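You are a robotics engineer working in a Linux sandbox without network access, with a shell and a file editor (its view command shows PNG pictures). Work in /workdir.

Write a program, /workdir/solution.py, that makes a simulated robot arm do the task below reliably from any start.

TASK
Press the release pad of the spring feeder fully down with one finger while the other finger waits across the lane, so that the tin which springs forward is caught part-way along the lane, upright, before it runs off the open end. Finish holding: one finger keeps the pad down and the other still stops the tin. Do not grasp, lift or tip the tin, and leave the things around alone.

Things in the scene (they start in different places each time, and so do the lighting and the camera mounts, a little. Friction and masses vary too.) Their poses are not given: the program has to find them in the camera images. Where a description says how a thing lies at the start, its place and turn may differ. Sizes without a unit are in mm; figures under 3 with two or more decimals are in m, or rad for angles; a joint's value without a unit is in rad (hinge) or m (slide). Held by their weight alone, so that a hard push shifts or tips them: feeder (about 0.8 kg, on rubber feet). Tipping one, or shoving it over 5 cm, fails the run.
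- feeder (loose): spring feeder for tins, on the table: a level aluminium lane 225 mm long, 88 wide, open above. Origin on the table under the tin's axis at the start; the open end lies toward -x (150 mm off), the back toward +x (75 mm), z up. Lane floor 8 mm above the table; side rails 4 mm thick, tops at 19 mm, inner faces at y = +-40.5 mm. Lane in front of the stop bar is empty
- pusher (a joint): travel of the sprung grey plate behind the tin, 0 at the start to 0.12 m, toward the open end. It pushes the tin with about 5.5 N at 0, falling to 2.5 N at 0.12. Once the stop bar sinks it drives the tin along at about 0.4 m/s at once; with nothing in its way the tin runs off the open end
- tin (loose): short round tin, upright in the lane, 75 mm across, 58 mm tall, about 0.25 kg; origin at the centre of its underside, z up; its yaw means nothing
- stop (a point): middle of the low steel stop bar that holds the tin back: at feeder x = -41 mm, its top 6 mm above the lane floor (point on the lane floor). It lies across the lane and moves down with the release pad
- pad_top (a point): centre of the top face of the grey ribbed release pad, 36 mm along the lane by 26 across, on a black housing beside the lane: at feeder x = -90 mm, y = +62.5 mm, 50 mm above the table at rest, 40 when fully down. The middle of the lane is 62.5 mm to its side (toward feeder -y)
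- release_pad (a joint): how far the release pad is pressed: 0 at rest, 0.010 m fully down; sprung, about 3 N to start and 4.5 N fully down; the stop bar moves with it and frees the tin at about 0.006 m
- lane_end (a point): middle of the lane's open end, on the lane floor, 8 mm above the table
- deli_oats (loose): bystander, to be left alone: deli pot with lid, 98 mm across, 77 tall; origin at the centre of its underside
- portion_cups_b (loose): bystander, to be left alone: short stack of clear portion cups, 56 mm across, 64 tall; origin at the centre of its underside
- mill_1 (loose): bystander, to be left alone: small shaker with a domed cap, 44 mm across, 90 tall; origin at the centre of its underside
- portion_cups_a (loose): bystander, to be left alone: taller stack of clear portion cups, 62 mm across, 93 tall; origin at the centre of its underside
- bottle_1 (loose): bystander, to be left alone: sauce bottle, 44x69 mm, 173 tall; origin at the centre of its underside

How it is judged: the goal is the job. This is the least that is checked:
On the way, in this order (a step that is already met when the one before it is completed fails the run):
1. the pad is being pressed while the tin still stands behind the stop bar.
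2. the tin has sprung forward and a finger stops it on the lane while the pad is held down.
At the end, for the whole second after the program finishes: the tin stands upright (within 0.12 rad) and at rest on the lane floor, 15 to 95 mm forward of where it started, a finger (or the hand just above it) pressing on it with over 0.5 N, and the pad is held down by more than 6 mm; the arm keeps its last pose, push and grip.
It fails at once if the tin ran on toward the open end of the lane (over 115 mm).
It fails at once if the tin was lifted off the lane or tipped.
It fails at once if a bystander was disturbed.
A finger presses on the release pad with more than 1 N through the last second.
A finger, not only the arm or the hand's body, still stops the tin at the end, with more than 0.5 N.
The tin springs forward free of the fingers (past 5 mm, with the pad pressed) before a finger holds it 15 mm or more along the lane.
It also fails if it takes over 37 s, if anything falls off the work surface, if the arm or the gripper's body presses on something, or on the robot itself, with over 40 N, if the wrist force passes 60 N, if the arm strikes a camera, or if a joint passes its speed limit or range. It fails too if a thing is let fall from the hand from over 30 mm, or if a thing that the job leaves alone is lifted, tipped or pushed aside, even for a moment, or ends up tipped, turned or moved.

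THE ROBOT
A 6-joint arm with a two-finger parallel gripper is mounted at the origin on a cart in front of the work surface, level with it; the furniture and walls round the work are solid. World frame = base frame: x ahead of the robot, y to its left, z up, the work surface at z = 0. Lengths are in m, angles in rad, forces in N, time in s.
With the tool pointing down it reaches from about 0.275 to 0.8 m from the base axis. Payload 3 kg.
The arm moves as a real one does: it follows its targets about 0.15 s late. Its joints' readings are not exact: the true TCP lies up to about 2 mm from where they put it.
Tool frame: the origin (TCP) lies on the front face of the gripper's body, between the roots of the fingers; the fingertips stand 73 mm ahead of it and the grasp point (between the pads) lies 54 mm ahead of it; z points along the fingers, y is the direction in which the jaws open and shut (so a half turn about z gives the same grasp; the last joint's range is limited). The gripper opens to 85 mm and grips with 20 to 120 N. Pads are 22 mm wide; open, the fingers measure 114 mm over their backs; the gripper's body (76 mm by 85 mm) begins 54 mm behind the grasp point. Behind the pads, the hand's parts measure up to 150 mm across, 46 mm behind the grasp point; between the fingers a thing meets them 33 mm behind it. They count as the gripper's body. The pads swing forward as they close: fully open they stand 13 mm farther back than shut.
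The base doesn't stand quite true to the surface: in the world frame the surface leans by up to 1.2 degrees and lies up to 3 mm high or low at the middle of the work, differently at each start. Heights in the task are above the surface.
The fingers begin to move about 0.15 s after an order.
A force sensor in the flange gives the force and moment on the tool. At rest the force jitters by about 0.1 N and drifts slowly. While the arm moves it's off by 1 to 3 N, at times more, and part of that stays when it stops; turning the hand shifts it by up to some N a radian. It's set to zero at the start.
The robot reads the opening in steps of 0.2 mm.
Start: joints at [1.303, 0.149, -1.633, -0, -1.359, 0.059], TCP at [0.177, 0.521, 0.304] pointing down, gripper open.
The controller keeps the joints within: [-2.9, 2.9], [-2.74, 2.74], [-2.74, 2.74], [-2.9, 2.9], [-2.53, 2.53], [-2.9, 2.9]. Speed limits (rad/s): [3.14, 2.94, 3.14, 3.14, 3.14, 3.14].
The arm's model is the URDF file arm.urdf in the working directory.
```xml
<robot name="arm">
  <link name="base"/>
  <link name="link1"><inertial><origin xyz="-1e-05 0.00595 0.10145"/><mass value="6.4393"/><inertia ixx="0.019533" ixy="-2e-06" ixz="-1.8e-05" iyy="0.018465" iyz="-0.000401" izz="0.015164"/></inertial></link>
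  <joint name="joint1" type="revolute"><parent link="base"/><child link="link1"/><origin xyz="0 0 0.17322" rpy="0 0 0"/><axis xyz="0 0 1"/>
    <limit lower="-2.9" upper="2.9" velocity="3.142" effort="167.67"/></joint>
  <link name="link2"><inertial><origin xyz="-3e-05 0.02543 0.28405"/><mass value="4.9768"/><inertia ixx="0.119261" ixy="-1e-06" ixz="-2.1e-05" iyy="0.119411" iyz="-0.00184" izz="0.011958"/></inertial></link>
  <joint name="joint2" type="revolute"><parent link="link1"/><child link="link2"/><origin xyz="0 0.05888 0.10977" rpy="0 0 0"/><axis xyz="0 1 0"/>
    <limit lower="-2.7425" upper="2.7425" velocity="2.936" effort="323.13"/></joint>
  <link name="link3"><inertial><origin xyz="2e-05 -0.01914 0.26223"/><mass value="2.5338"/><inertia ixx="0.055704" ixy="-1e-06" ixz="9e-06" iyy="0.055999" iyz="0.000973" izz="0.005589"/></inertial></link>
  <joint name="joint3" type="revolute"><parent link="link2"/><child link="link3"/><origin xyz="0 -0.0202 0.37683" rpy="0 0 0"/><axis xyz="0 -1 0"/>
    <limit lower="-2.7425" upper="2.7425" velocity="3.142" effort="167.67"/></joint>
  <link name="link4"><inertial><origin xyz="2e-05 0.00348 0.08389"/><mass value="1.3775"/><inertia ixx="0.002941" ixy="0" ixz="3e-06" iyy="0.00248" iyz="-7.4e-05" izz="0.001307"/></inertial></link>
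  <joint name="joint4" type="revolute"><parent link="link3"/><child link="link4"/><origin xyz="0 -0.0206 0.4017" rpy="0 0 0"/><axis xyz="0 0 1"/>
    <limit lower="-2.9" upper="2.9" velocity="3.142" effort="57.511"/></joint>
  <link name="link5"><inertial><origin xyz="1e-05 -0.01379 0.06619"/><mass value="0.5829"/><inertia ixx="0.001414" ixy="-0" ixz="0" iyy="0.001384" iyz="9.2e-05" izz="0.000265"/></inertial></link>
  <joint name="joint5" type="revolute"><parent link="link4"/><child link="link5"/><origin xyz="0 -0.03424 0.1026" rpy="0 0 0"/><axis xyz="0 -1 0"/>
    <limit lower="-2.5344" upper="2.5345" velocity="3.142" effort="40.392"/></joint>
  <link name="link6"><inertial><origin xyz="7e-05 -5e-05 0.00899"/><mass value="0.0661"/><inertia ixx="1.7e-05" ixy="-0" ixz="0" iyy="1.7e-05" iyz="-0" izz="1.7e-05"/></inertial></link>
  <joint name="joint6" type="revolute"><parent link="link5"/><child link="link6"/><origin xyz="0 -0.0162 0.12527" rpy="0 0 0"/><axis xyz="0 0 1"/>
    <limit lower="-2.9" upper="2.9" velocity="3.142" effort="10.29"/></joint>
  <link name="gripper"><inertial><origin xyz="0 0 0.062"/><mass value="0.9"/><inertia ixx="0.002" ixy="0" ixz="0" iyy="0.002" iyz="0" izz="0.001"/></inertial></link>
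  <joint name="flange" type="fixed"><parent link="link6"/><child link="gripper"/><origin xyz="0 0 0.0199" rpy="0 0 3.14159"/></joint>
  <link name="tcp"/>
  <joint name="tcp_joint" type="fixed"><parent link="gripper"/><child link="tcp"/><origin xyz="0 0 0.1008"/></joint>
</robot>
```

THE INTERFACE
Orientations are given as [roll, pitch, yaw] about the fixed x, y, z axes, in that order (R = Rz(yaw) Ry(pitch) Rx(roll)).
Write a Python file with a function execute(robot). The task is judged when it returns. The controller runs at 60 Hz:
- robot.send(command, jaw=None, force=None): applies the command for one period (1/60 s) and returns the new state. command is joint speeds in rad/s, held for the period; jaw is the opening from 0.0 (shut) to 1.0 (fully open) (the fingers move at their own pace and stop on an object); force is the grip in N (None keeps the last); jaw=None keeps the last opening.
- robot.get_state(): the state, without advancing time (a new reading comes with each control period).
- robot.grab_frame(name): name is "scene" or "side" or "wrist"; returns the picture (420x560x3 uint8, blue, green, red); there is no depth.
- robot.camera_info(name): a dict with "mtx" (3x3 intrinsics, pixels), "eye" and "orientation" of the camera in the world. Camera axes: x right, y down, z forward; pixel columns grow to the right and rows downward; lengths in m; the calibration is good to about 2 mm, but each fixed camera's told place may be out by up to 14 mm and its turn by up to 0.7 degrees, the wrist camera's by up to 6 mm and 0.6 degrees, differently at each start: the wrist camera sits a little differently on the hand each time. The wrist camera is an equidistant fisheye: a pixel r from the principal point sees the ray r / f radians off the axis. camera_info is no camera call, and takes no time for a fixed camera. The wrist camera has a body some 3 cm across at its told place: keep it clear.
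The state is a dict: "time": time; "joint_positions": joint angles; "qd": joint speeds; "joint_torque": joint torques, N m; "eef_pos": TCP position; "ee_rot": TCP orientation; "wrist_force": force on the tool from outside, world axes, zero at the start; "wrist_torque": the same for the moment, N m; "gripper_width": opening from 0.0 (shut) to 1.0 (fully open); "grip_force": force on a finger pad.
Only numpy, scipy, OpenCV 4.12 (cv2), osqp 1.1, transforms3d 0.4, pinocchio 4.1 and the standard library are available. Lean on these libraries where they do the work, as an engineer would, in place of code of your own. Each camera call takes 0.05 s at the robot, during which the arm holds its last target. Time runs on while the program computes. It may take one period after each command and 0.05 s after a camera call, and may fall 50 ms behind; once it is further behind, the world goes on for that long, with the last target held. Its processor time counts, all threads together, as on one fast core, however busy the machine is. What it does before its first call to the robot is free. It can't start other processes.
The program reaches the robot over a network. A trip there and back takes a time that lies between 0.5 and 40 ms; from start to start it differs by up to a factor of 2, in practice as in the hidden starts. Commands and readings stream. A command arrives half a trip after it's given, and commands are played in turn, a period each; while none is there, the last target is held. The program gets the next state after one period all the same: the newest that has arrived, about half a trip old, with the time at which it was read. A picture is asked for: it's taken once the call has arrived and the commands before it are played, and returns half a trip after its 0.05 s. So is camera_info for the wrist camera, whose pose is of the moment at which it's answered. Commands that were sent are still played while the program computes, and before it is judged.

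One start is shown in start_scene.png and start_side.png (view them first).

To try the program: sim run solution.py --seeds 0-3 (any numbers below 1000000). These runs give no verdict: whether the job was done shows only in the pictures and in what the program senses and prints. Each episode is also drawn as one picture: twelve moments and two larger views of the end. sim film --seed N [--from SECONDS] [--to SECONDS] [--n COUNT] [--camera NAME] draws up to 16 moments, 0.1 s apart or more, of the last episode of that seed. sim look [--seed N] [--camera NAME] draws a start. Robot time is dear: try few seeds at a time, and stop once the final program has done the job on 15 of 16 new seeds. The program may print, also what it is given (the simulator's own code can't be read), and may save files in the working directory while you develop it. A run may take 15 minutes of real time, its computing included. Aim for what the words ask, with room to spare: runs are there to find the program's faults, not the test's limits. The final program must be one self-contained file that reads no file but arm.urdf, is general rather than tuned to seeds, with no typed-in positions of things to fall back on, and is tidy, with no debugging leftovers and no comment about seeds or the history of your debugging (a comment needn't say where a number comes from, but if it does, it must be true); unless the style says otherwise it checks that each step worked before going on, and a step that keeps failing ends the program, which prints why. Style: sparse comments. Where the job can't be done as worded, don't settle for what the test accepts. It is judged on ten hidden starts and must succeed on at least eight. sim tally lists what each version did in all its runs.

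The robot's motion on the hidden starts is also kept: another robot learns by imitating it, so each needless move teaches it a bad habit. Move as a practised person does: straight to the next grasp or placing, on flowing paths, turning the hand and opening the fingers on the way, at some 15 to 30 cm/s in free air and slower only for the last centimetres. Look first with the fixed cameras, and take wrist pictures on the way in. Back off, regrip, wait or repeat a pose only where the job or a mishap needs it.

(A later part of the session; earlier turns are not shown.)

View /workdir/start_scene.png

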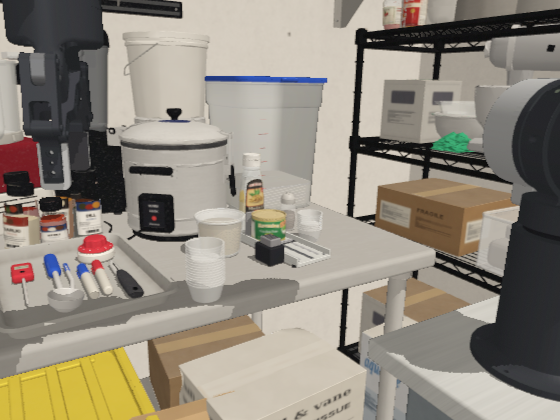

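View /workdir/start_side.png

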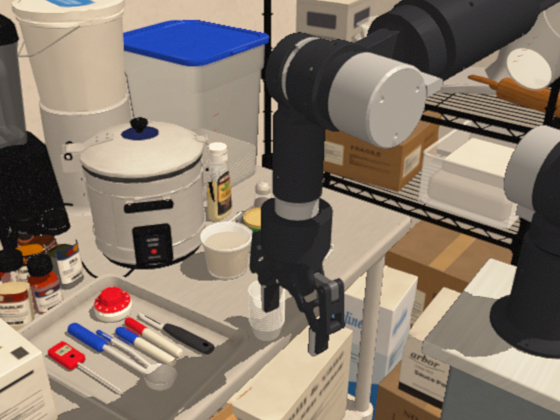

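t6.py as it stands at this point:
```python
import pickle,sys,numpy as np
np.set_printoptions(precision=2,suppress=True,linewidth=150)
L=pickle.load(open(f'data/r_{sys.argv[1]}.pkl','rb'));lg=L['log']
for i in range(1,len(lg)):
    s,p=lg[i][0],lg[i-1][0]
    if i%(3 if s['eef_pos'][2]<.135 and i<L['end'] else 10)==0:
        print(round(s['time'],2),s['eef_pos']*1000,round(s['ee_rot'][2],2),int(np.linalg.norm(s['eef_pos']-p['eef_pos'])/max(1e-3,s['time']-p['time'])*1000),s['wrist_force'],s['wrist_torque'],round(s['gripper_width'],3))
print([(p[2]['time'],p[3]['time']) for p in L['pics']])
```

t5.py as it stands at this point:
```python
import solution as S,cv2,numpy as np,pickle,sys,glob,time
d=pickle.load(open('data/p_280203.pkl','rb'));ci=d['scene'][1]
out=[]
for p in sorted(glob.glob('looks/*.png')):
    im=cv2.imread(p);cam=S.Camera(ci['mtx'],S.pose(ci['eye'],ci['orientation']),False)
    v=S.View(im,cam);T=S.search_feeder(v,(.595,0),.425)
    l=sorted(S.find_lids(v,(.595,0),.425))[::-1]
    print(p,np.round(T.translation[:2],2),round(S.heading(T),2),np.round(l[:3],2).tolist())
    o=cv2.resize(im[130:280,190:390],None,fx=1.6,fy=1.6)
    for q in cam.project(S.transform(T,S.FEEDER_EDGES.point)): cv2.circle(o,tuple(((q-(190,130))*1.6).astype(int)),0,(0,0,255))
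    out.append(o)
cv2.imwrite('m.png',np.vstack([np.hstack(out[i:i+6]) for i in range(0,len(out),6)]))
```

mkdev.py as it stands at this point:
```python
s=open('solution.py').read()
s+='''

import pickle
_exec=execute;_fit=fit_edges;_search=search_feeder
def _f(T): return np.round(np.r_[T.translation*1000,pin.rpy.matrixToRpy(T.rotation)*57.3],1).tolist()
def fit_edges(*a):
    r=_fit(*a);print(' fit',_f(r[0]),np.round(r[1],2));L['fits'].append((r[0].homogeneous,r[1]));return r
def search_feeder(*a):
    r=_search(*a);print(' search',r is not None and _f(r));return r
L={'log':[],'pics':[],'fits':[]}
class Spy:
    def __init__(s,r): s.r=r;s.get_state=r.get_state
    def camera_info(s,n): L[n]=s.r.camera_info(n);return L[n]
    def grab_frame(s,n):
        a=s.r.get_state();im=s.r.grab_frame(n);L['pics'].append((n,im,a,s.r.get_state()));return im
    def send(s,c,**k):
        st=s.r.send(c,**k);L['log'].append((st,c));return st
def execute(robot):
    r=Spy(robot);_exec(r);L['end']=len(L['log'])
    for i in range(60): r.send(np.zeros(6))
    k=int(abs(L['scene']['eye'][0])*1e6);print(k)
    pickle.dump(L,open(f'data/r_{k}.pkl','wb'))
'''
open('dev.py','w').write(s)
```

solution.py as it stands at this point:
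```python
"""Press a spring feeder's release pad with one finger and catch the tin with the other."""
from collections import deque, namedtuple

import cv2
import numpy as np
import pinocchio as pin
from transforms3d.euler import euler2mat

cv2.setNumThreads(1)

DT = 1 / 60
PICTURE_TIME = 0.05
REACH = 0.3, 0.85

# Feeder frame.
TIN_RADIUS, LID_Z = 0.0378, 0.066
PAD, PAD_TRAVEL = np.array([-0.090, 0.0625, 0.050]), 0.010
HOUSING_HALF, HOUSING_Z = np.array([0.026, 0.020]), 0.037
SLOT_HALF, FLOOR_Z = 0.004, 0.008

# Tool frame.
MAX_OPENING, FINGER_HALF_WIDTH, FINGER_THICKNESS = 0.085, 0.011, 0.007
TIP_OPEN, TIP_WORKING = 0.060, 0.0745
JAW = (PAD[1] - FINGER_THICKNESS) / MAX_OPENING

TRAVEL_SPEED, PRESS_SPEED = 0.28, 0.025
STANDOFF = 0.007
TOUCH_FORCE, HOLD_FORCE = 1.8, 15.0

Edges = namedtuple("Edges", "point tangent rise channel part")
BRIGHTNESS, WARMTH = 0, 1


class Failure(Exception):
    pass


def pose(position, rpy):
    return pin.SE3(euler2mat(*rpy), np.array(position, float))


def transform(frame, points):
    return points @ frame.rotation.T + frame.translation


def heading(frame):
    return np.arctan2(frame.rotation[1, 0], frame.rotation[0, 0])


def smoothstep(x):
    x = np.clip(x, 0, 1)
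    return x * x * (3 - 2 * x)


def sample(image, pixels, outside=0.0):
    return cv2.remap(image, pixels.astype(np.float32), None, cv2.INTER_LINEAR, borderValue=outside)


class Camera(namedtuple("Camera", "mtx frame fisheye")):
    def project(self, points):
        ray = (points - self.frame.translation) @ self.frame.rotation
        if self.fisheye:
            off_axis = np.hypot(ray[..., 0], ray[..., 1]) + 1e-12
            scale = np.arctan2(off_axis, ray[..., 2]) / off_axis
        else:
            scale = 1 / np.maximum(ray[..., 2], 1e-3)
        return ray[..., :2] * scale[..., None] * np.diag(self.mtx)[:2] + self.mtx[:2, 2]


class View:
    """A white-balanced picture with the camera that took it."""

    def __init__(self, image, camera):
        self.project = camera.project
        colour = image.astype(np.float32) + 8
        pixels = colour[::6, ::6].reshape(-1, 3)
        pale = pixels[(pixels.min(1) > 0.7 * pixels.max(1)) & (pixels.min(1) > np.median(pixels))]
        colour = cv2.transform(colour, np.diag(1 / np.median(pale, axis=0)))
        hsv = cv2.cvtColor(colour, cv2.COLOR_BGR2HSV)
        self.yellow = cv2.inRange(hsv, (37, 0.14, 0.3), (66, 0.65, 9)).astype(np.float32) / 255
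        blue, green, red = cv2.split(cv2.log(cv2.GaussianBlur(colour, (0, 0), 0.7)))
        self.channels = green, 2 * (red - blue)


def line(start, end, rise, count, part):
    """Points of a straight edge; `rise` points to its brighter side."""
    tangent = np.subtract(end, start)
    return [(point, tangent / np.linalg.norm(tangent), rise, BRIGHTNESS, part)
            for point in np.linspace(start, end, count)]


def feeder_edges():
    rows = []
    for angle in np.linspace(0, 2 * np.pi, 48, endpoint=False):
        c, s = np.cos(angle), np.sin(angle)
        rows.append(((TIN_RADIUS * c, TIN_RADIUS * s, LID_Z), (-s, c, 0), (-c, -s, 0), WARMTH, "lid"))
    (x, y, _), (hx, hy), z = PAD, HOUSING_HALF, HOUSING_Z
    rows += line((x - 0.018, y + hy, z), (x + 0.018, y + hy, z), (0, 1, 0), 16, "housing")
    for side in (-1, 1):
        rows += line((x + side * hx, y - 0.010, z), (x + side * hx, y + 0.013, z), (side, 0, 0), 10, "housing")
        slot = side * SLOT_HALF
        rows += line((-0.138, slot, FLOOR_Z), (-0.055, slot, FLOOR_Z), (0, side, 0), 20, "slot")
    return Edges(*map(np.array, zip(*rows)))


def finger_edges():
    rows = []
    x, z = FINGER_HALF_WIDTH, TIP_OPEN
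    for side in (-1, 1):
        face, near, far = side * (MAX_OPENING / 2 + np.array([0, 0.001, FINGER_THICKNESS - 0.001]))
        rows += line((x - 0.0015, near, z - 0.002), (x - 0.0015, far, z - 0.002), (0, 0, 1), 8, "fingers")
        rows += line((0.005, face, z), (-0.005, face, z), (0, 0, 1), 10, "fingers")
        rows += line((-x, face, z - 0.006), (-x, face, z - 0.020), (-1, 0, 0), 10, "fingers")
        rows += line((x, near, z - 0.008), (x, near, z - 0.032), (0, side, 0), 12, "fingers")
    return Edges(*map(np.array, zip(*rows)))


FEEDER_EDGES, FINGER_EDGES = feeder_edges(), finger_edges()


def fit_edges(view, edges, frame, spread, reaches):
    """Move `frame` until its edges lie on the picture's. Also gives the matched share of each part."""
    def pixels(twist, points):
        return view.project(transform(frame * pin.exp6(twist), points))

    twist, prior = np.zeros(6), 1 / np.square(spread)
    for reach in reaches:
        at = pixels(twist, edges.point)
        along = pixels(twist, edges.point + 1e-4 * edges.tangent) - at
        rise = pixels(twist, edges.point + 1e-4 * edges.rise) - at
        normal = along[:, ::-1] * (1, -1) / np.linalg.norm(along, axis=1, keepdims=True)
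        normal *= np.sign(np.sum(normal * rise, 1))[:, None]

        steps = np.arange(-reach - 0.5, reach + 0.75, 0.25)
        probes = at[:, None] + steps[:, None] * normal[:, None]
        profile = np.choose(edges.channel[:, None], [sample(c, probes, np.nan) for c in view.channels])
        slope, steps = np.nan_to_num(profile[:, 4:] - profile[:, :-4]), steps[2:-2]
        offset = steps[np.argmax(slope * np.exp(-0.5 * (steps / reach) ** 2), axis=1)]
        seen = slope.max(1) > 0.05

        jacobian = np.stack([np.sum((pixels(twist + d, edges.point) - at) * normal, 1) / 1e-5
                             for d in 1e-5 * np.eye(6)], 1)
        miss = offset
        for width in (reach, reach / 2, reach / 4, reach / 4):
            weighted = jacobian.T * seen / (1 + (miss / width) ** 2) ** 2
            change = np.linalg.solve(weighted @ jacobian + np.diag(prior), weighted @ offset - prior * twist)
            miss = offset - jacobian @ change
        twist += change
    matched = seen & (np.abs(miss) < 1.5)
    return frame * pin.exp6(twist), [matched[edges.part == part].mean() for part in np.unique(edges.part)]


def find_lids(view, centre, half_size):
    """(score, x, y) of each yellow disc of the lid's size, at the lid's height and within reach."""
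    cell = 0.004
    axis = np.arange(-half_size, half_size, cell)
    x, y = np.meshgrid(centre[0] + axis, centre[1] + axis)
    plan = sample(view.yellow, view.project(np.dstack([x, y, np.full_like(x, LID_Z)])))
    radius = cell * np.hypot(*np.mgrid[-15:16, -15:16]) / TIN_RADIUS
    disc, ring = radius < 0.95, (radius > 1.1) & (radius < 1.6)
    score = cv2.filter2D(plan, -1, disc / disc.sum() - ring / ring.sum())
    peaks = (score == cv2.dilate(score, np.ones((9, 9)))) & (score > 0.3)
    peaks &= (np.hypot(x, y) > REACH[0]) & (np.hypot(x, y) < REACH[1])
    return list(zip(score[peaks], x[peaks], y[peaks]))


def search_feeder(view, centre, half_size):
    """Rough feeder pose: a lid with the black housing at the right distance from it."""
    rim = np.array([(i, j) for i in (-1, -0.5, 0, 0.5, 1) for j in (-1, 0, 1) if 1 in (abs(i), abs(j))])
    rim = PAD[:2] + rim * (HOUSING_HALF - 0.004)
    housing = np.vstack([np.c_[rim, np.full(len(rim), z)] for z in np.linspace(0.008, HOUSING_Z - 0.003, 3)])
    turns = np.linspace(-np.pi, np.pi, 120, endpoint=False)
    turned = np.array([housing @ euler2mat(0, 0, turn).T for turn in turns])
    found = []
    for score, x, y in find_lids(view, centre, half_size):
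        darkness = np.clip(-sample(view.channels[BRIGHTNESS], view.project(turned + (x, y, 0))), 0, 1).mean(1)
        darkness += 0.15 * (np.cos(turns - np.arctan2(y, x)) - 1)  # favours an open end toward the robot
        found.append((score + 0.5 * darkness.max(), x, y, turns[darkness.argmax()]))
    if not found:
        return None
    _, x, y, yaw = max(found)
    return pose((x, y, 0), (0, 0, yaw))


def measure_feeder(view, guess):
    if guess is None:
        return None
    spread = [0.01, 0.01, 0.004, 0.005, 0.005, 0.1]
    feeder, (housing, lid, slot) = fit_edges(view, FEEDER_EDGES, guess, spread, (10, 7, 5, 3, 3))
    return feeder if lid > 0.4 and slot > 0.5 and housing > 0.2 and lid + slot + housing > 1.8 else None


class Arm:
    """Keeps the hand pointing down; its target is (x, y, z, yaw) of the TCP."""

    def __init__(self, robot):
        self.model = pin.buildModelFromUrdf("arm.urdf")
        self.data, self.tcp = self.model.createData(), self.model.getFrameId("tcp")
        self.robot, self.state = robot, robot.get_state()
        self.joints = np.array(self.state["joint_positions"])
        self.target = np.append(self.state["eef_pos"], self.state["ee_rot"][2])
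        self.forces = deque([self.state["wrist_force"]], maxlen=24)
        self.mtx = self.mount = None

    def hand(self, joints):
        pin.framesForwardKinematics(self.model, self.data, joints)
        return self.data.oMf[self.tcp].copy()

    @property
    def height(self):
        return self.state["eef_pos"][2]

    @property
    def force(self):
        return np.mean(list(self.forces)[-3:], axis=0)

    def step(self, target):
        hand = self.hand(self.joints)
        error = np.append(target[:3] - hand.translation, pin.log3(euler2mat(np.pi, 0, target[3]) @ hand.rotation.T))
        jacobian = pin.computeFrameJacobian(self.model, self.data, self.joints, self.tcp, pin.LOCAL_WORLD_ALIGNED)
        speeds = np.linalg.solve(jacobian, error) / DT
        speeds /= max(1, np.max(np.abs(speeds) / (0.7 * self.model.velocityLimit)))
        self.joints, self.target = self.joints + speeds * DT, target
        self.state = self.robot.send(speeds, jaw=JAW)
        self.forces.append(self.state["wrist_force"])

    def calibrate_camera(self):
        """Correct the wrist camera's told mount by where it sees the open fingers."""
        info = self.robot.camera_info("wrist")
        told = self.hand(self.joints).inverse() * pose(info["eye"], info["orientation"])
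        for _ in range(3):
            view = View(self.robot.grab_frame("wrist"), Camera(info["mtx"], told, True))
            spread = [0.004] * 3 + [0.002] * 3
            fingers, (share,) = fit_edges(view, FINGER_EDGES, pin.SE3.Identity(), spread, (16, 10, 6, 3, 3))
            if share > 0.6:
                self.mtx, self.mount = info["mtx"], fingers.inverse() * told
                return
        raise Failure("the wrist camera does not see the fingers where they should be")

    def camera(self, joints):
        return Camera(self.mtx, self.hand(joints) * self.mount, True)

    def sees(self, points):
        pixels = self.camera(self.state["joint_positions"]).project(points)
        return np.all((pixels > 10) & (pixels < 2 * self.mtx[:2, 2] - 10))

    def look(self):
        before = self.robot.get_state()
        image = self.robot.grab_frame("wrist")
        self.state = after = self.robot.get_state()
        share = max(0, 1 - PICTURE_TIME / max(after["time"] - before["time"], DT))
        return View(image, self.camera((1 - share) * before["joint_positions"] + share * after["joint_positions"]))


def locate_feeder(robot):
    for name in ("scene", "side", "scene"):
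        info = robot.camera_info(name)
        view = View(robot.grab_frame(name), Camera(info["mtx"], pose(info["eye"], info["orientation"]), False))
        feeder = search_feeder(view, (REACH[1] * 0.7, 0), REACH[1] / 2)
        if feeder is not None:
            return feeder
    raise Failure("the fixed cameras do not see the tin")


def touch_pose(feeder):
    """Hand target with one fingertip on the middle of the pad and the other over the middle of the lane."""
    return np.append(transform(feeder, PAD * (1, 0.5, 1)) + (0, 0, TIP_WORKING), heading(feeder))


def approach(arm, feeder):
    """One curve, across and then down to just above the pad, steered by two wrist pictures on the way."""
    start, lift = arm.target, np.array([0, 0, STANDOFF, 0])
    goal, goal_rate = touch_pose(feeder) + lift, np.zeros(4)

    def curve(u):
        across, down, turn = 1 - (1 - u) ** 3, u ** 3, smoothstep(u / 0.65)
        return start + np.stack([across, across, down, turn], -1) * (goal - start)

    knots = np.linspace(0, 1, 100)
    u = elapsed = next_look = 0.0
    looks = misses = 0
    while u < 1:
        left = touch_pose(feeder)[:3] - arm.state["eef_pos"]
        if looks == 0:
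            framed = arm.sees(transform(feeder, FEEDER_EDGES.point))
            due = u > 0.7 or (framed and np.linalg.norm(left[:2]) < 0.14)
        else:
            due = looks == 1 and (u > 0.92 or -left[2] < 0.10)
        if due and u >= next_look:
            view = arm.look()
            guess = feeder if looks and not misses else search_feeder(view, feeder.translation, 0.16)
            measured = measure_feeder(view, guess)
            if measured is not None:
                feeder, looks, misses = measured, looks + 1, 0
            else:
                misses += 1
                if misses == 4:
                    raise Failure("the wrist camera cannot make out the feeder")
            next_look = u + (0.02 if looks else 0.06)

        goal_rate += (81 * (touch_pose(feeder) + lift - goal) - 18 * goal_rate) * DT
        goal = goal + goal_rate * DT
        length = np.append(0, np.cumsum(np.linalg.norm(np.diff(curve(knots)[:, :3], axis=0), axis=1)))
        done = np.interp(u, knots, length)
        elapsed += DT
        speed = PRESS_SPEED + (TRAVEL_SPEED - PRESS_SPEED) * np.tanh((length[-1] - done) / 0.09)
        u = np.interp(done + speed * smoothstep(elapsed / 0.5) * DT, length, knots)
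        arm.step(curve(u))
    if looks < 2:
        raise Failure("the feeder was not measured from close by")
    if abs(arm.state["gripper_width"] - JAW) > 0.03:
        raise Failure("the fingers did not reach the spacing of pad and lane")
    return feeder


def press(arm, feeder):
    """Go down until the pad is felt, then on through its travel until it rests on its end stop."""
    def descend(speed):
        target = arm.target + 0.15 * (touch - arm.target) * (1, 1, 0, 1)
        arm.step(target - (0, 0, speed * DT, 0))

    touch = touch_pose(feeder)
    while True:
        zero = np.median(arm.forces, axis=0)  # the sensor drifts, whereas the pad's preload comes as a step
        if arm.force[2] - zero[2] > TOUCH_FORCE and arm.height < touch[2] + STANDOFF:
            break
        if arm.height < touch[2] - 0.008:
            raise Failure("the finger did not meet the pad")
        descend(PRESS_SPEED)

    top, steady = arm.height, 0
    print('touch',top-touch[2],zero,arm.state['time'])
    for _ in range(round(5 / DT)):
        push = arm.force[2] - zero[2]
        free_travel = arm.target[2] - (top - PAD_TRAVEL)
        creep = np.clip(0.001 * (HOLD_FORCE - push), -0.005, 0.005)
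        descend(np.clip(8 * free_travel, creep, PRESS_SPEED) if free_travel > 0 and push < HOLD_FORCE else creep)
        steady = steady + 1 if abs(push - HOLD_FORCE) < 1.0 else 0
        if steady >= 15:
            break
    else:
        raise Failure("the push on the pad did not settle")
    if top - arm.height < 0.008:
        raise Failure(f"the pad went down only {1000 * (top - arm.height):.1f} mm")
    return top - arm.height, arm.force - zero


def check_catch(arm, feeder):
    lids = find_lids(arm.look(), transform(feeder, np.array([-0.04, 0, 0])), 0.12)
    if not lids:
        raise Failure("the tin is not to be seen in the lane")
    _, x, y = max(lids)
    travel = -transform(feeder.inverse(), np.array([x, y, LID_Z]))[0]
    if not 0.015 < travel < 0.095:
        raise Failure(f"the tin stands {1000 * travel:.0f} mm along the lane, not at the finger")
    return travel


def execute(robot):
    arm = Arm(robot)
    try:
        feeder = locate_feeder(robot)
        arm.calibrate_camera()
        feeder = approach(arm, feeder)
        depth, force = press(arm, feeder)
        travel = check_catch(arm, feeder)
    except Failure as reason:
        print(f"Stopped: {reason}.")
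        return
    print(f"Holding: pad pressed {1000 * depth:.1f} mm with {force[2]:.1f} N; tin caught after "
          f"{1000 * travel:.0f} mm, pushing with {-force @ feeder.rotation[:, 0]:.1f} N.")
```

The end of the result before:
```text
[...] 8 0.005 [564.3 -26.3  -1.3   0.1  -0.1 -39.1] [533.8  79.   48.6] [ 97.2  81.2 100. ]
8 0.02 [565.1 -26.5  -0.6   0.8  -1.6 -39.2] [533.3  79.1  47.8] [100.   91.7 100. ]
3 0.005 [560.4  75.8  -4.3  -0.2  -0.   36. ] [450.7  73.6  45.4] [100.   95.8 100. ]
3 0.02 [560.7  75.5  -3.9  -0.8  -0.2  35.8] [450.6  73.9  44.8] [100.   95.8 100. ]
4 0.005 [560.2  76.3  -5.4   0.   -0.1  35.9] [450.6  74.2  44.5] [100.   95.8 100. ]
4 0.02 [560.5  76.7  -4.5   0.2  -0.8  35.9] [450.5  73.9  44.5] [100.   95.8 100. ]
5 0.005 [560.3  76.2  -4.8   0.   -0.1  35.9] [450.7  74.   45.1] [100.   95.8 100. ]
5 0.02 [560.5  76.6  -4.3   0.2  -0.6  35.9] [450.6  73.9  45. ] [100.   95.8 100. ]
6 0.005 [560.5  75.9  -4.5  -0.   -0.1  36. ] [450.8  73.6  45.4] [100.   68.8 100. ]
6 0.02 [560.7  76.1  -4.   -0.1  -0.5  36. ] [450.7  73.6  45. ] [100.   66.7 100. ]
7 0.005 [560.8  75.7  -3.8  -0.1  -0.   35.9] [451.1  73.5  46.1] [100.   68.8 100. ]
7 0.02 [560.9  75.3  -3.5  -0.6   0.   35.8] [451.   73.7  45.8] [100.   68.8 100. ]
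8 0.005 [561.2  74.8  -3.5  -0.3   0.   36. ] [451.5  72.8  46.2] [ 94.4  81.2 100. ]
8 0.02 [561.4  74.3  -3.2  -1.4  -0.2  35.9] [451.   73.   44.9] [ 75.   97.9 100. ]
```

```bash
cd /workdir; python3 - <<'E'
s=open('solution.py').read()
s=s.replace("0.060, 0.0745","0.060, 0.069")
s=s.replace('''TRAVEL_SPEED, PRESS_SPEED = 0.28, 0.025
STANDOFF = 0.007
TOUCH_FORCE, HOLD_FORCE = 1.8, 15.0
''','''HEIGHT_BIAS = 0.005  # the wrist pictures put the pad this much lower than touch finds it
STANDOFF = 0.006
TRAVEL_SPEED, PRESS_SPEED, CREEP_SPEED = 0.28, 0.025, 0.003
TOUCH_FORCE, MAX_FORCE = 1.8, 20.0
STOP_FORCE = 12.0  # more than the pad's spring plus the tin's friction on the other finger
''')
s=s.replace("+ (0, 0, TIP_WORKING), heading(feeder))","+ (0, 0, TIP_WORKING + HEIGHT_BIAS), heading(feeder))")
a=s.index("def measure_feeder");b=s.index("class Arm")
s=s[:a]+'''def measure_feeder(view, expected, least_match):
    guesses = [guess for guess in (search_feeder(view, expected.translation, 0.18), expected) if guess is not None]
    spread = [0.01, 0.01, 0.004, 0.005, 0.005, 0.1]
    fits = [fit_edges(view, FEEDER_EDGES, guess, spread, (10, 7, 5, 3, 3)) for guess in guesses]
    feeder, shares = max(fits, key=lambda fit: sum(fit[1]))
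    return feeder if np.mean(shares) > least_match else None


'''+s[b:]
s=s.replace('''            view = arm.look()
            guess = feeder if looks and not misses else search_feeder(view, feeder.translation, 0.16)
            measured = measure_feeder(view, guess)
''','''            measured = measure_feeder(arm.look(), feeder, 0.65 if looks else 0.55)
''').replace("left[:2]) < 0.14","left[:2]) < 0.11")
a=s.index("def press");b=s.index("def check_catch")
s=s[:a]+'''def find_pad(arm, feeder):
    """Go down until the pad is felt. Gives the force reading from just before, or None after a miss."""
    touch = touch_pose(feeder)
    while arm.height > touch[2] - 0.007:
        zero = np.median(arm.forces, axis=0)  # the sensor drifts, whereas the pad's preload comes as a step
        if arm.force[2] - zero[2] > TOUCH_FORCE and arm.height < touch[2] + STANDOFF:
            return zero
        arm.step(arm.target + 0.15 * (touch - arm.target) * (1, 1, 0, 1) - (0, 0, PRESS_SPEED * DT, 0))
    return None


def reach_pad(arm, feeder):
    for _ in range(2):
        feeder = approach(arm, feeder)
        zero = find_pad(arm, feeder)
        if zero is not None:
            return feeder, zero
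        low = arm.target
        for share in smoothstep(np.linspace(0, 1, 60)):
            arm.step(low + (0, 0, 0.17 * share, 0))
    raise Failure("the finger does not meet the pad")


def press(arm, zero):
    """Go on through the pad's travel, slowly at the last, until its end stop is felt."""
    top = arm.height
    nearly_down = top - 0.85 * PAD_TRAVEL
    while True:
        push = arm.force[2] - zero[2]
        if push > MAX_FORCE or (push > STOP_FORCE and arm.height < nearly_down):
            break
        if arm.target[2] < top - 1.8 * PAD_TRAVEL:
            raise Failure("the pad's end stop was not felt")
        speed = np.clip(15 * (arm.target[2] - nearly_down), CREEP_SPEED, PRESS_SPEED)
        arm.step(arm.target - (0, 0, speed * DT, 0))
    for _ in range(15):
        arm.step(arm.target)
    depth, force = top - arm.height, arm.force - zero
    if depth < 0.8 * PAD_TRAVEL or force[2] < STOP_FORCE / 2:
        raise Failure(f"the pad is not held down: {1000 * depth:.1f} mm with {force[2]:.1f} N")
    return depth, force


'''+s[b:]
s=s.replace('''        feeder = approach(arm, feeder)
        depth, force = press(arm, feeder)''','''        feeder, zero = reach_pad(arm, feeder)
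        depth, force = press(arm, zero)''')
open('solution.py','w').write(s)
s=open('mkdev.py').read()
s=s.replace("L={'log'","""_fp=find_pad
def find_pad(arm,f):
    r=_fp(arm,f);print(' touch',round(1000*(arm.height-touch_pose(f)[2]),1),r,arm.state['time']);return r
L={'log'""")
open('mkdev.py','w').write(s)
E
python3 mkdev.py; sim run dev.py --seeds 2-5 | tee out.txt; k=$(grep -E '^ +[0-9]+$' out.txt|tail -1); python3 t6.py $k
cat > t8.py <<'E'
import pickle,cv2,numpy as np,re
ks=re.findall(r'^ +(\d+)$',open('out.txt').read(),re.M)
ims=[pickle.load(open(f'data/r_{k}.pkl','rb'))['pics'][-1][1] for k in ks]
cv2.imwrite('m.png',np.vstack([np.hstack(ims[i:i+2]) for i in range(0,len(ims),2)]))
E
python3 t8.py
```

View /workdir/m.png

```text
seed 2: ran (7.58 s)
  peaks (forces smoothed over 0.04 s; joint_speed as a share of its limit): {'wrist_N': 17.26, 'joint_speed': 0.37}
  printed:
     search [482.0, -25.0, 0.0, 0.0, 0.0, -30.0]
     fit [-4.1, -0.1, -0.0, -0.1, 0.0, 0.1] [0.95]
     search [542.0, -77.0, 0.0, 0.0, 0.0, -36.0]
     fit [542.5, -71.4, 3.5, -0.0, -0.1, -32.1] [0.92 0.9  0.78]
     fit [480.1, -35.2, 3.3, 0.0, -0.0, -33.3] [0.03 0.15 0.1 ]
     search [546.5, -75.4, 0.0, 0.0, 0.0, -33.0]
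     fit [547.5, -77.3, -7.0, -0.1, -0.1, -33.2] [1.   0.88 1.  ]
     fit [547.5, -77.3, -6.7, -0.1, -0.2, -33.2] [1.   0.85 1.  ]
     touch 0.4 [-1.8196523  -0.57322446  0.45796589] 3.7833
    Holding: pad pressed 9.9 mm with 15.8 N; tin caught after 42 mm, pushing with 6.4 N.
    288657
seed 3: ran (7.71 s)
  peaks (forces smoothed over 0.04 s; joint_speed as a share of its limit): {'wrist_N': 18.09, 'joint_speed': 0.24}
  printed:
     search [562.0, 47.0, 0.0, 0.0, 0.0, 6.0]
     fit [0.7, -0.5, -3.3, 0.0, 0.0, -0.0] [1.]
     search [562.0, 39.0, 0.0, 0.0, 0.0, 6.0]
     fit [566.3, 34.1, -7.2, -0.1, -0.0, 6.3] [0.56 0.71 1.  ]
     fit [566.3, 34.2, -7.0, -0.1, -0.0, 6.2] [0.56 0.71 1.  ]
     search [566.3, 38.1, 0.0, 0.0, 0.0, 6.0]
     fit [566.5, 35.3, -7.8, -0.1, -0.3, 6.3] [0.75 0.98 1.  ]
     fit [566.5, 35.2, -8.0, -0.2, -0.3, 6.3] [0.75 0.92 1.  ]
     touch -0.6 [ 0.0822845  -1.05110509 -0.02050046] 3.8333
    Holding: pad pressed 10.0 mm with 16.6 N; tin caught after 40 mm, pushing with 6.8 N.
    281559
seed 4: ran (7.69 s)
  peaks (forces smoothed over 0.04 s; joint_speed as a share of its limit): {'wrist_N': 17.86, 'joint_speed': 0.21}
  printed:
     search [582.0, 11.0, 0.0, 0.0, 0.0, 6.0]
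     fit [1.5, -0.5, 3.9, 0.0, 0.0, -0.0] [1.]
     search [578.0, 15.0, 0.0, 0.0, 0.0, 6.0]
     fit [580.3, 11.0, -2.4, -0.1, -0.0, 7.5] [0.56 0.69 1.  ]
     fit [580.3, 10.9, -2.6, -0.1, -0.0, 7.5] [0.56 0.67 1.  ]
     search [576.3, 11.0, 0.0, 0.0, 0.0, 6.0]
     fit [579.5, 12.1, -2.0, -0.2, -0.1, 7.0] [0.75 1.   1.  ]
     fit [579.5, 12.1, -2.0, -0.3, -0.1, 7.0] [0.72 1.   1.  ]
     touch 0.2 [0.16392341 2.81964232 0.25396507] 3.9333
    Holding: pad pressed 9.7 mm with 16.2 N; tin caught after 44 mm, pushing with 7.0 N.
    265699
seed 5: ran (7.77 s)
  peaks (forces smoothed over 0.04 s; joint_speed as a share of its limit): {'wrist_N': 17.74, 'joint_speed': 0.21}
  printed:
     search [566.0, -41.0, 0.0, 0.0, 0.0, -6.0]
     fit [4.4, 0.6, 1.5, -0.0, 0.0, 0.1] [0.99]
     search [566.0, -49.0, 0.0, 0.0, 0.0, -6.0]
     fit [569.2, -55.6, -7.0, -0.1, -0.0, -5.0] [0.56 0.73 1.  ]
     fit [569.2, -55.5, -6.9, -0.1, -0.0, -5.0] [0.56 0.73 1.  ]
     search [613.2, -223.6, 0.0, 0.0, 0.0, 27.0]
     fit [609.1, -214.5, 5.4, -0.1, 0.0, 25.2] [0.17 0.35 0.  ]
     fit [569.4, -54.2, -8.6, -0.1, -0.0, -5.2] [0.75 0.94 1.  ]
     touch 1.5 [ 2.32495686 -0.87210574 -0.10225002] 3.9833
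    Holding: pad pressed 9.8 mm with 16.5 N; tin caught after 44 mm, pushing with 7.0 N.
    269479
seed 2 drawn, picture: /workdir/pics/film_12_2.png
seed 3 drawn, picture: /workdir/pics/film_12_3.png
seed 4 drawn, picture: /workdir/pics/film_12_4.png
seed 5 drawn, picture: /workdir/pics/film_12_5.png
4 run
0.28 [176.48 520.74 303.35] 1.24 0 [-0.03  0.1  -0.4 ] [ 0. -0. -0.] 0.959
0.45 [180.22 513.56 303.89] 1.25 116 [-1.31  0.97  0.55] [ 0.05  0.03 -0.  ] 0.692
0.62 [195.67 486.93 303.49] 1.24 231 [-0.92  0.23 -0.36] [0.02 0.02 0.  ] 0.653
0.78 [217.74 449.45 304.01] 1.22 275 [-0.44  0.68 -1.39] [-0.01  0.    0.  ] 0.653
0.95 [241.25 409.61 304.22] 1.19 277 [-0.16  1.22  1.2 ] [ 0.   -0.01 -0.01] 0.653
1.12 [265.15 370.01 304.19] 1.14 276 [-2.13 -0.11  1.91] [-0.01  0.    0.  ] 0.653
1.28 [289.29 330.51 304.  ] 1.08 279 [-0.27  0.79 -0.44] [-0. -0.  0.] 0.653
1.45 [312.98 290.24 303.59] 0.99 280 [ 1.92 -0.68 -0.56] [ 0.01 -0.03  0.01] 0.653
1.62 [336.66 249.94 302.86] 0.89 280 [ 1.75  2.83 -1.24] [ 0.   -0.05 -0.01] 0.653
1.78 [359.92 209.36 301.59] 0.76 281 [-0.63 -1.54 -0.06] [ 0.02 -0.05 -0.01] 0.653
1.95 [381.05 167.79 300.88] 0.6 278 [ 0.55 -0.24  1.25] [-0.02 -0.05 -0.01] 0.653
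2.12 [402.24 127.11 294.92] 0.42 275 [ 2.19 -0.43  0.19] [-0.02 -0.09 -0.02] 0.653
2.33 [431.95  76.91 286.01] 0.15 267 [ 1.09 -1.96 -0.29] [-0.1  -0.16 -0.05] 0.653
2.5 [448.67  46.46 275.57] 0.0 248 [ 1.82 -0.7   1.51] [ 0.01 -0.1  -0.06] 0.653
2.67 [466.56  12.46 251.71] -0.08 271 [ 3.23 -0.89  1.44] [-0.09 -0.14 -0.07] 0.653
2.83 [479.75  -7.14 220.78] -0.09 221 [ 3.37 -1.96  0.5 ] [-0.06 -0.15 -0.07] 0.653
3.05 [482.49 -14.41 183.64] -0.09 133 [ 2.3  -1.38 -0.54] [-0.07 -0.12 -0.06] 0.653
3.22 [483.31 -14.95 159.46] -0.09 141 [ 3.88 -1.28  1.21] [-0.04 -0.15 -0.08] 0.653
3.38 [482.82 -14.96 140.84] -0.09 86 [ 2.25 -0.84  0.7 ] [-0.05 -0.14 -0.06] 0.653
3.47 [482.88 -14.96 134.73] -0.09 65 [ 1.11 -1.12 -0.6 ] [-0.07 -0.14 -0.06] 0.653
3.52 [482.92 -14.96 131.77] -0.09 56 [ 2.5  -0.53 -0.28] [-0.06 -0.14 -0.07] 0.653
3.57 [482.95 -14.96 129.23] -0.09 48 [ 2.62 -1.16  0.04] [-0.04 -0.13 -0.06] 0.653
3.62 [482.97 -14.96 127.04] -0.09 41 [ 1.54 -0.76 -0.1 ] [-0.06 -0.13 -0.06] 0.653
3.67 [482.98 -14.96 125.14] -0.09 36 [ 2.29 -0.52 -0.47] [-0.06 -0.14 -0.06] 0.653
3.72 [482.97 -14.96 123.55] -0.09 29 [ 2.68 -0.78 -0.04] [-0.05 -0.13 -0.07] 0.653
3.77 [482.97 -14.96 122.2 ] -0.09 26 [ 2.4  -1.56  0.21] [-0.06 -0.13 -0.06] 0.653
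3.82 [483.   -14.96 120.95] -0.09 24 [ 2.28 -1.28 -0.54] [-0.06 -0.13 -0.06] 0.653
3.87 [483.04 -14.95 119.72] -0.09 24 [ 2.56 -1.27 -0.34] [-0.05 -0.13 -0.05] 0.653
3.92 [483.05 -14.96 118.46] -0.09 25 [ 2.36 -1.28 -0.24] [-0.06 -0.14 -0.06] 0.653
3.97 [483.03 -14.95 117.19] -0.09 24 [ 1.49 -0.29  3.7 ] [ 0.19  0.   -0.04] 0.653
4.02 [483.05 -14.94 116.03] -0.09 22 [2.03 0.06 3.89] [ 0.25  0.04 -0.03] 0.653
4.07 [483.06 -14.93 114.84] -0.09 23 [1.42 0.36 4.58] [ 0.31  0.08 -0.02] 0.653
4.12 [483.06 -14.93 113.58] -0.09 25 [0.98 0.89 4.22] [ 0.38  0.1  -0.02] 0.653
4.17 [483.03 -14.93 112.28] -0.09 25 [0.89 0.96 4.5 ] [ 0.46  0.11 -0.01] 0.653
4.22 [483.05 -14.93 111.08] -0.09 22 [1.84 0.86 4.23] [ 0.46  0.01 -0.02] 0.653
4.27 [483.03 -14.92 110.11] -0.09 17 [1.82 1.55 3.77] [ 0.51 -0.05 -0.04] 0.653
4.32 [482.75 -14.93 109.38] -0.09 18 [-0.51  2.04  5.29] [ 0.51  0.67 -0.09] 0.653
4.37 [482.66 -14.96 109.08] -0.09 3 [-0.11  0.15 10.25] [ 0.09  0.28 -0.32] 0.653
4.42 [482.67 -14.96 108.96] -0.09 1 [-0.71  0.19  9.92] [ 0.11  0.38 -0.29] 0.653
4.47 [482.68 -14.96 108.86] -0.09 1 [-1.22  0.26  9.86] [ 0.13  0.41 -0.27] 0.653
4.52 [482.69 -14.96 108.74] -0.09 2 [-1.22  0.18  9.96] [ 0.13  0.44 -0.27] 0.653
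4.57 [482.7  -14.96 108.62] -0.09 2 [-1.42  0.28  9.92] [ 0.14  0.48 -0.25] 0.653
4.62 [482.71 -14.96 108.48] -0.09 2 [-1.39  0.5   9.92] [ 0.15  0.51 -0.26] 0.653
4.67 [482.72 -14.96 108.35] -0.09 2 [-1.6   0.76  9.64] [ 0.16  0.53 -0.24] 0.653
4.72 [482.73 -14.95 108.22] -0.09 2 [-1.77  0.27  9.75] [ 0.18  0.56 -0.24] 0.653
4.77 [482.74 -14.95 108.08] -0.09 2 [-2.41  0.15  9.66] [ 0.18  0.59 -0.24] 0.653
4.82 [482.74 -14.95 107.95] -0.09 2 [-2.24  0.68  9.5 ] [ 0.17  0.61 -0.23] 0.653
4.87 [482.75 -14.95 107.82] -0.09 2 [-2.62  0.52  9.71] [ 0.2   0.65 -0.22] 0.653
4.92 [482.76 -14.95 107.7 ] -0.09 2 [-2.41  0.55  9.7 ] [ 0.21  0.68 -0.22] 0.653
4.97 [482.77 -14.95 107.57] -0.09 2 [-2.83  0.72  9.77] [ 0.23  0.7  -0.21] 0.653
5.02 [482.78 -14.95 107.43] -0.09 2 [-2.59  0.9   9.68] [ 0.23  0.74 -0.21] 0.653
5.07 [482.78 -14.95 107.3 ] -0.09 2 [-3.04  0.87 10.22] [ 0.26  0.75 -0.21] 0.653
5.12 [482.79 -14.94 107.18] -0.09 2 [-3.39  1.24 10.77] [ 0.35  0.84 -0.19] 0.653
5.17 [482.8  -14.94 107.1 ] -0.09 1 [-3.54  1.44 13.21] [ 0.49  0.88 -0.16] 0.653
5.22 [482.8  -14.93 107.04] -0.09 1 [-3.79  1.56 14.52] [ 0.62  0.96 -0.15] 0.653
5.27 [482.8  -14.93 107.01] -0.09 0 [-4.23  2.14 15.43] [ 0.7   0.99 -0.14] 0.653
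5.32 [482.8  -14.93 106.99] -0.09 0 [-4.58  2.09 16.46] [ 0.69  1.03 -0.13] 0.653
5.37 [482.8  -14.93 107.  ] -0.09 0 [-4.57  1.78 16.4 ] [ 0.69  1.04 -0.14] 0.653
5.42 [482.8  -14.93 106.99] -0.09 0 [-4.27  2.08 16.7 ] [ 0.69  1.05 -0.14] 0.653
5.6 [482.8  -14.93 106.99] -0.09 0 [-4.39  2.   16.42] [ 0.69  1.04 -0.13] 0.653
5.77 [482.8  -14.93 106.99] -0.09 0 [-4.59  2.08 16.47] [ 0.69  1.04 -0.15] 0.653
5.93 [482.8  -14.93 106.99] -0.09 0 [-4.53  1.96 16.65] [ 0.69  1.04 -0.14] 0.653
6.1 [482.8  -14.93 106.99] -0.09 0 [-4.67  2.27 16.64] [ 0.69  1.04 -0.14] 0.653
6.27 [482.8  -14.93 106.99] -0.09 0 [-4.34  2.13 16.53] [ 0.69  1.03 -0.14] 0.653
6.43 [482.8  -14.93 106.99] -0.09 0 [-4.48  2.26 16.46] [ 0.69  1.04 -0.14] 0.653
[(0.0, 0.05), (0.05, 0.1), (2.2667, 2.3167), (2.8667, 2.9167), (5.4167, 5.4667)]
```

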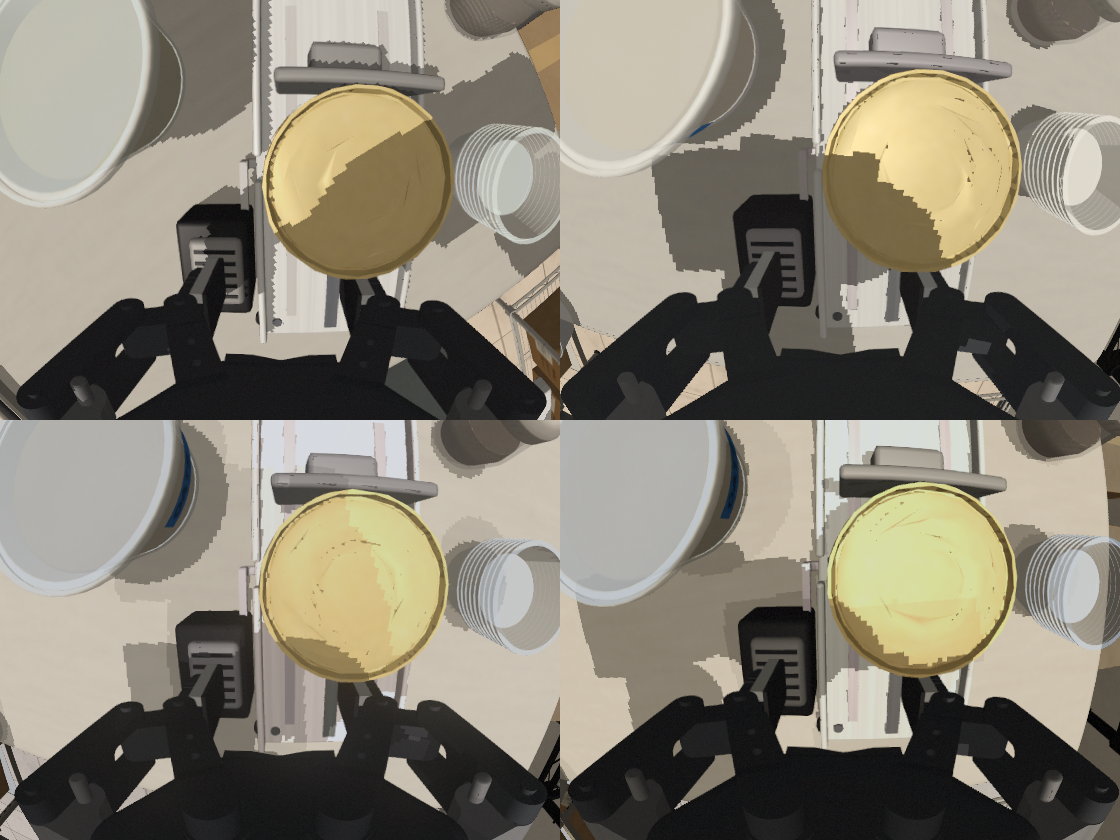

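```bash
cd /workdir; cat > t9.py <<'E'
from solution import *
import pickle,glob
np.set_printoptions(precision=2,suppress=True)
for p in sorted(glob.glob('data/r_*')):
    L=pickle.load(open(p,'rb'));w=L['wrist'];s=L['pics'][0][2]
    m=pin.SE3(L['fits'][0][0]).inverse()*pose(s['eef_pos'],s['ee_rot']).inverse()*pose(w['eye'],w['orientation'])
    T=pin.SE3(L['fits'][-1][0])
    for n,im,a,b in L['pics'][2:]:
        c=Camera(w['mtx'],pose(a['eef_pos'],a['ee_rot'])*m,True)
        P=np.random.uniform(-.02,.02,(400,3));P[:,2]=.066
        if a['eef_pos'][2]<.13:P[:,0]-=.042
        uv=c.project(transform(T,P)).astype(int).clip(0,[559,419])
        colour=im.astype('f4')+8;px=colour[::6,::6].reshape(-1,3);pale=px[(px.min(1)>.7*px.max(1))&(px.min(1)>np.median(px))];wb=np.median(pale,axis=0)
        h=cv2.cvtColor(colour/wb,cv2.COLOR_BGR2HSV)[uv[:,1],uv[:,0]]
        print(p,wb,*np.percentile(h,[5,50,95],axis=0).T)
E
python3 t9.py
```

```text
data/r_255464.pkl [165. 192. 200.] [38.99 40.03 41.07] [0.26 0.27 0.28] [1.09 1.1  1.11]
data/r_255464.pkl [156. 177. 189.] [44.67 45.67 46.67] [0.26 0.27 0.28] [1.16 1.17 1.19]
data/r_255464.pkl [173. 194. 198.] [38.76 39.62 40.49] [0.3  0.32 0.33] [1.12 1.15 1.17]
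data/r_265699.pkl [185. 200. 208.] [55.63 58.13 64.19] [0.21 0.22 0.24] [1.05 1.06 1.08]
data/r_265699.pkl [176. 190. 199.] [52.46 67.85 76.76] [0.21 0.23 0.26] [1.06 1.09 1.13]
data/r_265699.pkl [187. 201. 210.] [45.79 50.16 69.26] [0.22 0.27 0.3 ] [1.05 1.06 1.1 ]
data/r_269479.pkl [197. 217. 227.] [58.24 60.63 66.57] [0.21 0.22 0.23] [1.05 1.06 1.07]
data/r_269479.pkl [184. 204. 215.] [74.9  82.44 87.37] [0.16 0.19 0.22] [1.1  1.12 1.12]
data/r_269479.pkl [183. 203. 214.] [62.97 80.33 86.71] [0.16 0.21 0.23] [1.06 1.12 1.13]
data/r_280203.pkl [156. 167. 173.] [44.14 45.18 46.25] [0.29 0.3  0.31] [1.12 1.13 1.14]
data/r_280203.pkl [156. 168. 173.] [43.67 44.42 45.69] [0.28 0.29 0.3 ] [1.16 1.18 1.23]
data/r_280203.pkl [171. 183. 189.] [41.76 43.36 46.  ] [0.27 0.32 0.34] [0.68 0.69 1.17]
data/r_281559.pkl [185. 200. 207.] [44.52 45.79 46.78] [0.26 0.27 0.29] [1.1  1.12 1.14]
data/r_281559.pkl [177. 192. 199.] [45.06 46.23 47.21] [0.24 0.25 0.27] [1.17 1.24 1.29]
data/r_281559.pkl [180. 195. 202.] [41.73 45.66 47.15] [0.24 0.27 0.33] [0.63 1.16 1.27]
data/r_288657.pkl [163. 177. 186.] [45.09 46.05 47.07] [0.29 0.3  0.31] [1.11 1.12 1.13]
data/r_288657.pkl [155. 169. 177.] [44.44 45.4  46.43] [0.29 0.3  0.31] [1.13 1.16 1.18]
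data/r_288657.pkl [175. 189. 197.] [41.23 42.95 46.31] [0.28 0.34 0.35] [0.71 0.72 1.15]
```

```bash
cd /workdir; python3 - <<'E'
s=open('solution.py').read()
s=s.replace("(37, 0.14, 0.3), (66, 0.65, 9)","(35, 0.12, 0.3), (100, 0.65, 9)").replace("top - 0.85 * PAD_TRAVEL","top - 0.9 * PAD_TRAVEL")
open('solution.py','w').write(s)
E
python3 t5.py | cut -c1-100; python3 mkdev.py; cp dev.py dev2.py; cat >> dev2.py <<'E'
_fp2=find_pad;N=[0]
def find_pad(arm,f):
    N[0]+=1
    return None if N[0]==1 else _fp2(arm,f)
E
sim run dev2.py --seeds 126
```

```text
looks/100.png [ 0.58 -0.1 ] 0.16 [[0.72, 0.58, -0.1], [0.68, 0.55, -0.08], [0.54, 0.77, -0.06]]
looks/101.png [ 0.55 -0.06] 0.05 [[0.76, 0.55, -0.06], [0.65, 0.71, -0.02], [0.37, 0.47, -0.35]]
looks/102.png [ 0.53 -0.03] -0.31 [[0.74, 0.53, -0.03], [0.53, 0.67, -0.1], [0.45, 0.47, -0.38]]
looks/103.png [ 0.54 -0.11] 0.37 [[0.69, 0.54, -0.11], [0.55, 0.53, 0.08], [0.53, 0.72, -0.03]]
looks/104.png [0.46 0.02] 0.26 [[0.92, 0.46, 0.02], [0.61, 0.58, 0.06], [0.47, 0.4, -0.27]]
looks/105.png [0.52 0.15] 0.0 [[0.78, 0.52, 0.15], [0.59, 0.68, -0.0], [0.41, 0.43, -0.32]]
looks/106.png [ 0.55 -0.02] -0.05 [[0.75, 0.55, -0.02], [0.67, 0.71, 0.03], [0.58, 0.5, -0.36]]
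looks/107.png [ 0.51 -0.04] 0.31 [[0.8, 0.51, -0.04], [0.57, 0.64, 0.06], [0.52, 0.69, 0.03]]
looks/108.png [ 0.55 -0.06] -0.58 [[0.73, 0.55, -0.06], [0.72, 0.53, -0.05], [0.62, 0.77, -0.06]]
looks/109.png [0.43 0.1 ] -0.16 [[0.86, 0.43, 0.1], [0.53, 0.57, 0.05], [0.52, 0.53, 0.07]]
looks/110.png [ 0.55 -0.06] 0.0 [[0.78, 0.55, -0.06], [0.6, 0.71, -0.0]]
looks/111.png [ 0.44 -0.  ] 0.16 [[0.88, 0.44, -0.0], [0.53, 0.6, 0.04], [0.53, 0.57, 0.06]]
looks/112.png [0.48 0.09] 0.26 [[0.8, 0.48, 0.09], [0.54, 0.66, -0.0], [0.52, 0.41, -0.31]]
looks/113.png [0.46 0.03] 0.1 [[0.89, 0.46, 0.03], [0.54, 0.57, 0.03], [0.49, 0.4, -0.3]]
looks/114.png [ 0.57 -0.08] 0.26 [[0.76, 0.57, -0.08], [0.61, 0.73, -0.02], [0.56, 0.17, 0.42]]
looks/115.png [ 0.47 -0.01] 0.26 [[0.75, 0.47, -0.01], [0.54, 0.58, 0.01], [0.52, 0.63, -0.02]]
looks/116.png [0.56 0.05] 0.58 [[0.72, 0.56, 0.05], [0.59, 0.45, -0.32], [0.54, 0.71, -0.07]]
looks/117.png [0.43 0.  ] -0.21 [[0.85, 0.43, 0.0], [0.61, 0.59, 0.02]]
looks/118.png [0.48 0.11] 0.31 [[0.84, 0.48, 0.11], [0.49, 0.63, -0.02], [0.46, 0.3, -0.36]]
looks/119.png [ 0.45 -0.  ] 0.05 [[0.88, 0.45, -0.0], [0.59, 0.59, 0.03], [0.51, 0.37, -0.29]]
looks/120.png [0.48 0.04] 0.1 [[0.86, 0.48, 0.04], [0.55, 0.6, 0.06], [0.53, 0.64, 0.04]]
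looks/121.png [ 0.47 -0.04] 0.0 [[0.88, 0.47, -0.04], [0.57, 0.64, 0.03], [0.4, 0.41, -0.31]]
looks/122.png [0.45 0.02] -0.31 [[0.92, 0.45, 0.02], [0.37, 0.62, 0.05], [0.32, 0.39, -0.26]]
looks/123.png [ 0.47 -0.04] -0.42 [[0.87, 0.47, -0.04], [0.38, 0.66, -0.01], [0.38, 0.43, -0.37]]
looks/124.png [ 0.57 -0.02] 0.26 [[0.74, 0.57, -0.02], [0.55, 0.7, 0.03], [0.55, 0.74, 0.01]]
looks/125.png [0.58 0.02] 0.16 [[0.73, 0.58, 0.02], [0.54, 0.75, -0.0], [0.48, 0.6, -0.35]]
looks/126.png [0.48 0.06] 0.52 [[0.62, 0.48, 0.06], [0.53, 0.61, -0.05], [0.43, 0.56, -0.02]]
looks/127.png [0.44 0.02] 0.37 [[0.67, 0.44, 0.02], [0.52, 0.62, 0.02], [0.52, 0.57, 0.06]]
looks/128.png [ 0.49 -0.03] -0.16 [[0.89, 0.49, -0.03], [0.6, 0.64, -0.03], [0.52, 0.41, -0.31]]
looks/129.png [ 0.55 -0.04] 0.47 [[0.71, 0.55, -0.04], [0.57, 0.72, -0.0], [0.54, 0.47, -0.35]]
looks/130.png [ 0.42 -0.02] -0.1 [[0.91, 0.42, -0.02], [0.6, 0.6, 0.02], [0.51, 0.37, -0.28]]
looks/131.png [ 0.45 -0.  ] 0.16 [[0.85, 0.45, -0.0], [0.54, 0.59, 0.04], [0.53, 0.62, 0.02]]
looks/132.png [0.5 0.1] 0.37 [[0.78, 0.5, 0.1], [0.58, 0.71, 0.02], [0.37, 0.63, 0.06]]
looks/133.png [ 0.54 -0.04] 0.0 [[0.78, 0.54, -0.04], [0.62, 0.7, 0.03], [0.53, 0.46, -0.34]]
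looks/134.png [0.53 0.08] 0.37 [[0.71, 0.53, 0.08], [0.53, 0.69, -0.06], [0.39, 0.56, -0.42]]
looks/135.png [0.51 0.06] 0.47 [[0.79, 0.51, 0.06], [0.56, 0.65, -0.09], [0.49, 0.45, -0.34]]
seed 126: ran (10.22 s)
  peaks (forces smoothed over 0.04 s; joint_speed as a share of its limit): {'wrist_N': 17.91, 'joint_speed': 0.21}
  printed:
     search [598.0, 23.0, 0.0, 0.0, 0.0, 36.0]
     fit [-0.9, -2.9, -0.4, -0.0, 0.0, 0.0] [1.]
     search [562.0, 47.0, 0.0, 0.0, 0.0, 39.0]
     fit [561.6, 45.4, 0.9, -0.1, 0.0, 39.8] [0.44 0.94 0.9 ]
     fit [607.2, 25.8, -0.1, 0.0, 0.0, 38.6] [0.28 0.02 0.48]
     search [561.6, 45.4, 0.0, 0.0, 0.0, 39.0]
     fit [562.4, 44.9, -5.2, -0.2, -0.2, 39.0] [0.72 1.   1.  ]
     fit [562.5, 44.8, -5.2, -0.3, -0.2, 39.0] [0.72 1.   1.  ]
     search [562.4, 44.9, 0.0, 0.0, 0.0, 39.0]
     fit [563.2, 44.9, -4.9, -0.3, -0.2, 38.8] [0.75 0.98 1.  ]
     fit [563.3, 44.7, -4.8, -0.5, -0.3, 38.7] [0.75 1.   1.  ]
     search [559.3, 44.7, 0.0, 0.0, 0.0, 39.0]
     fit [562.6, 45.0, -5.4, -0.3, -0.2, 38.9] [0.72 1.   1.  ]
     fit [563.0, 44.9, -5.4, -0.7, -0.6, 38.7] [0.72 1.   1.  ]
     touch 0.7 [-0.46398138  0.10025592  0.33003129] 6.6
    Holding: pad pressed 9.8 mm with 16.2 N; tin caught after 43 mm, pushing with 7.1 N.
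    296813
seed 126 drawn, picture: /workdir/pics/film_13_126.png
1 run
```

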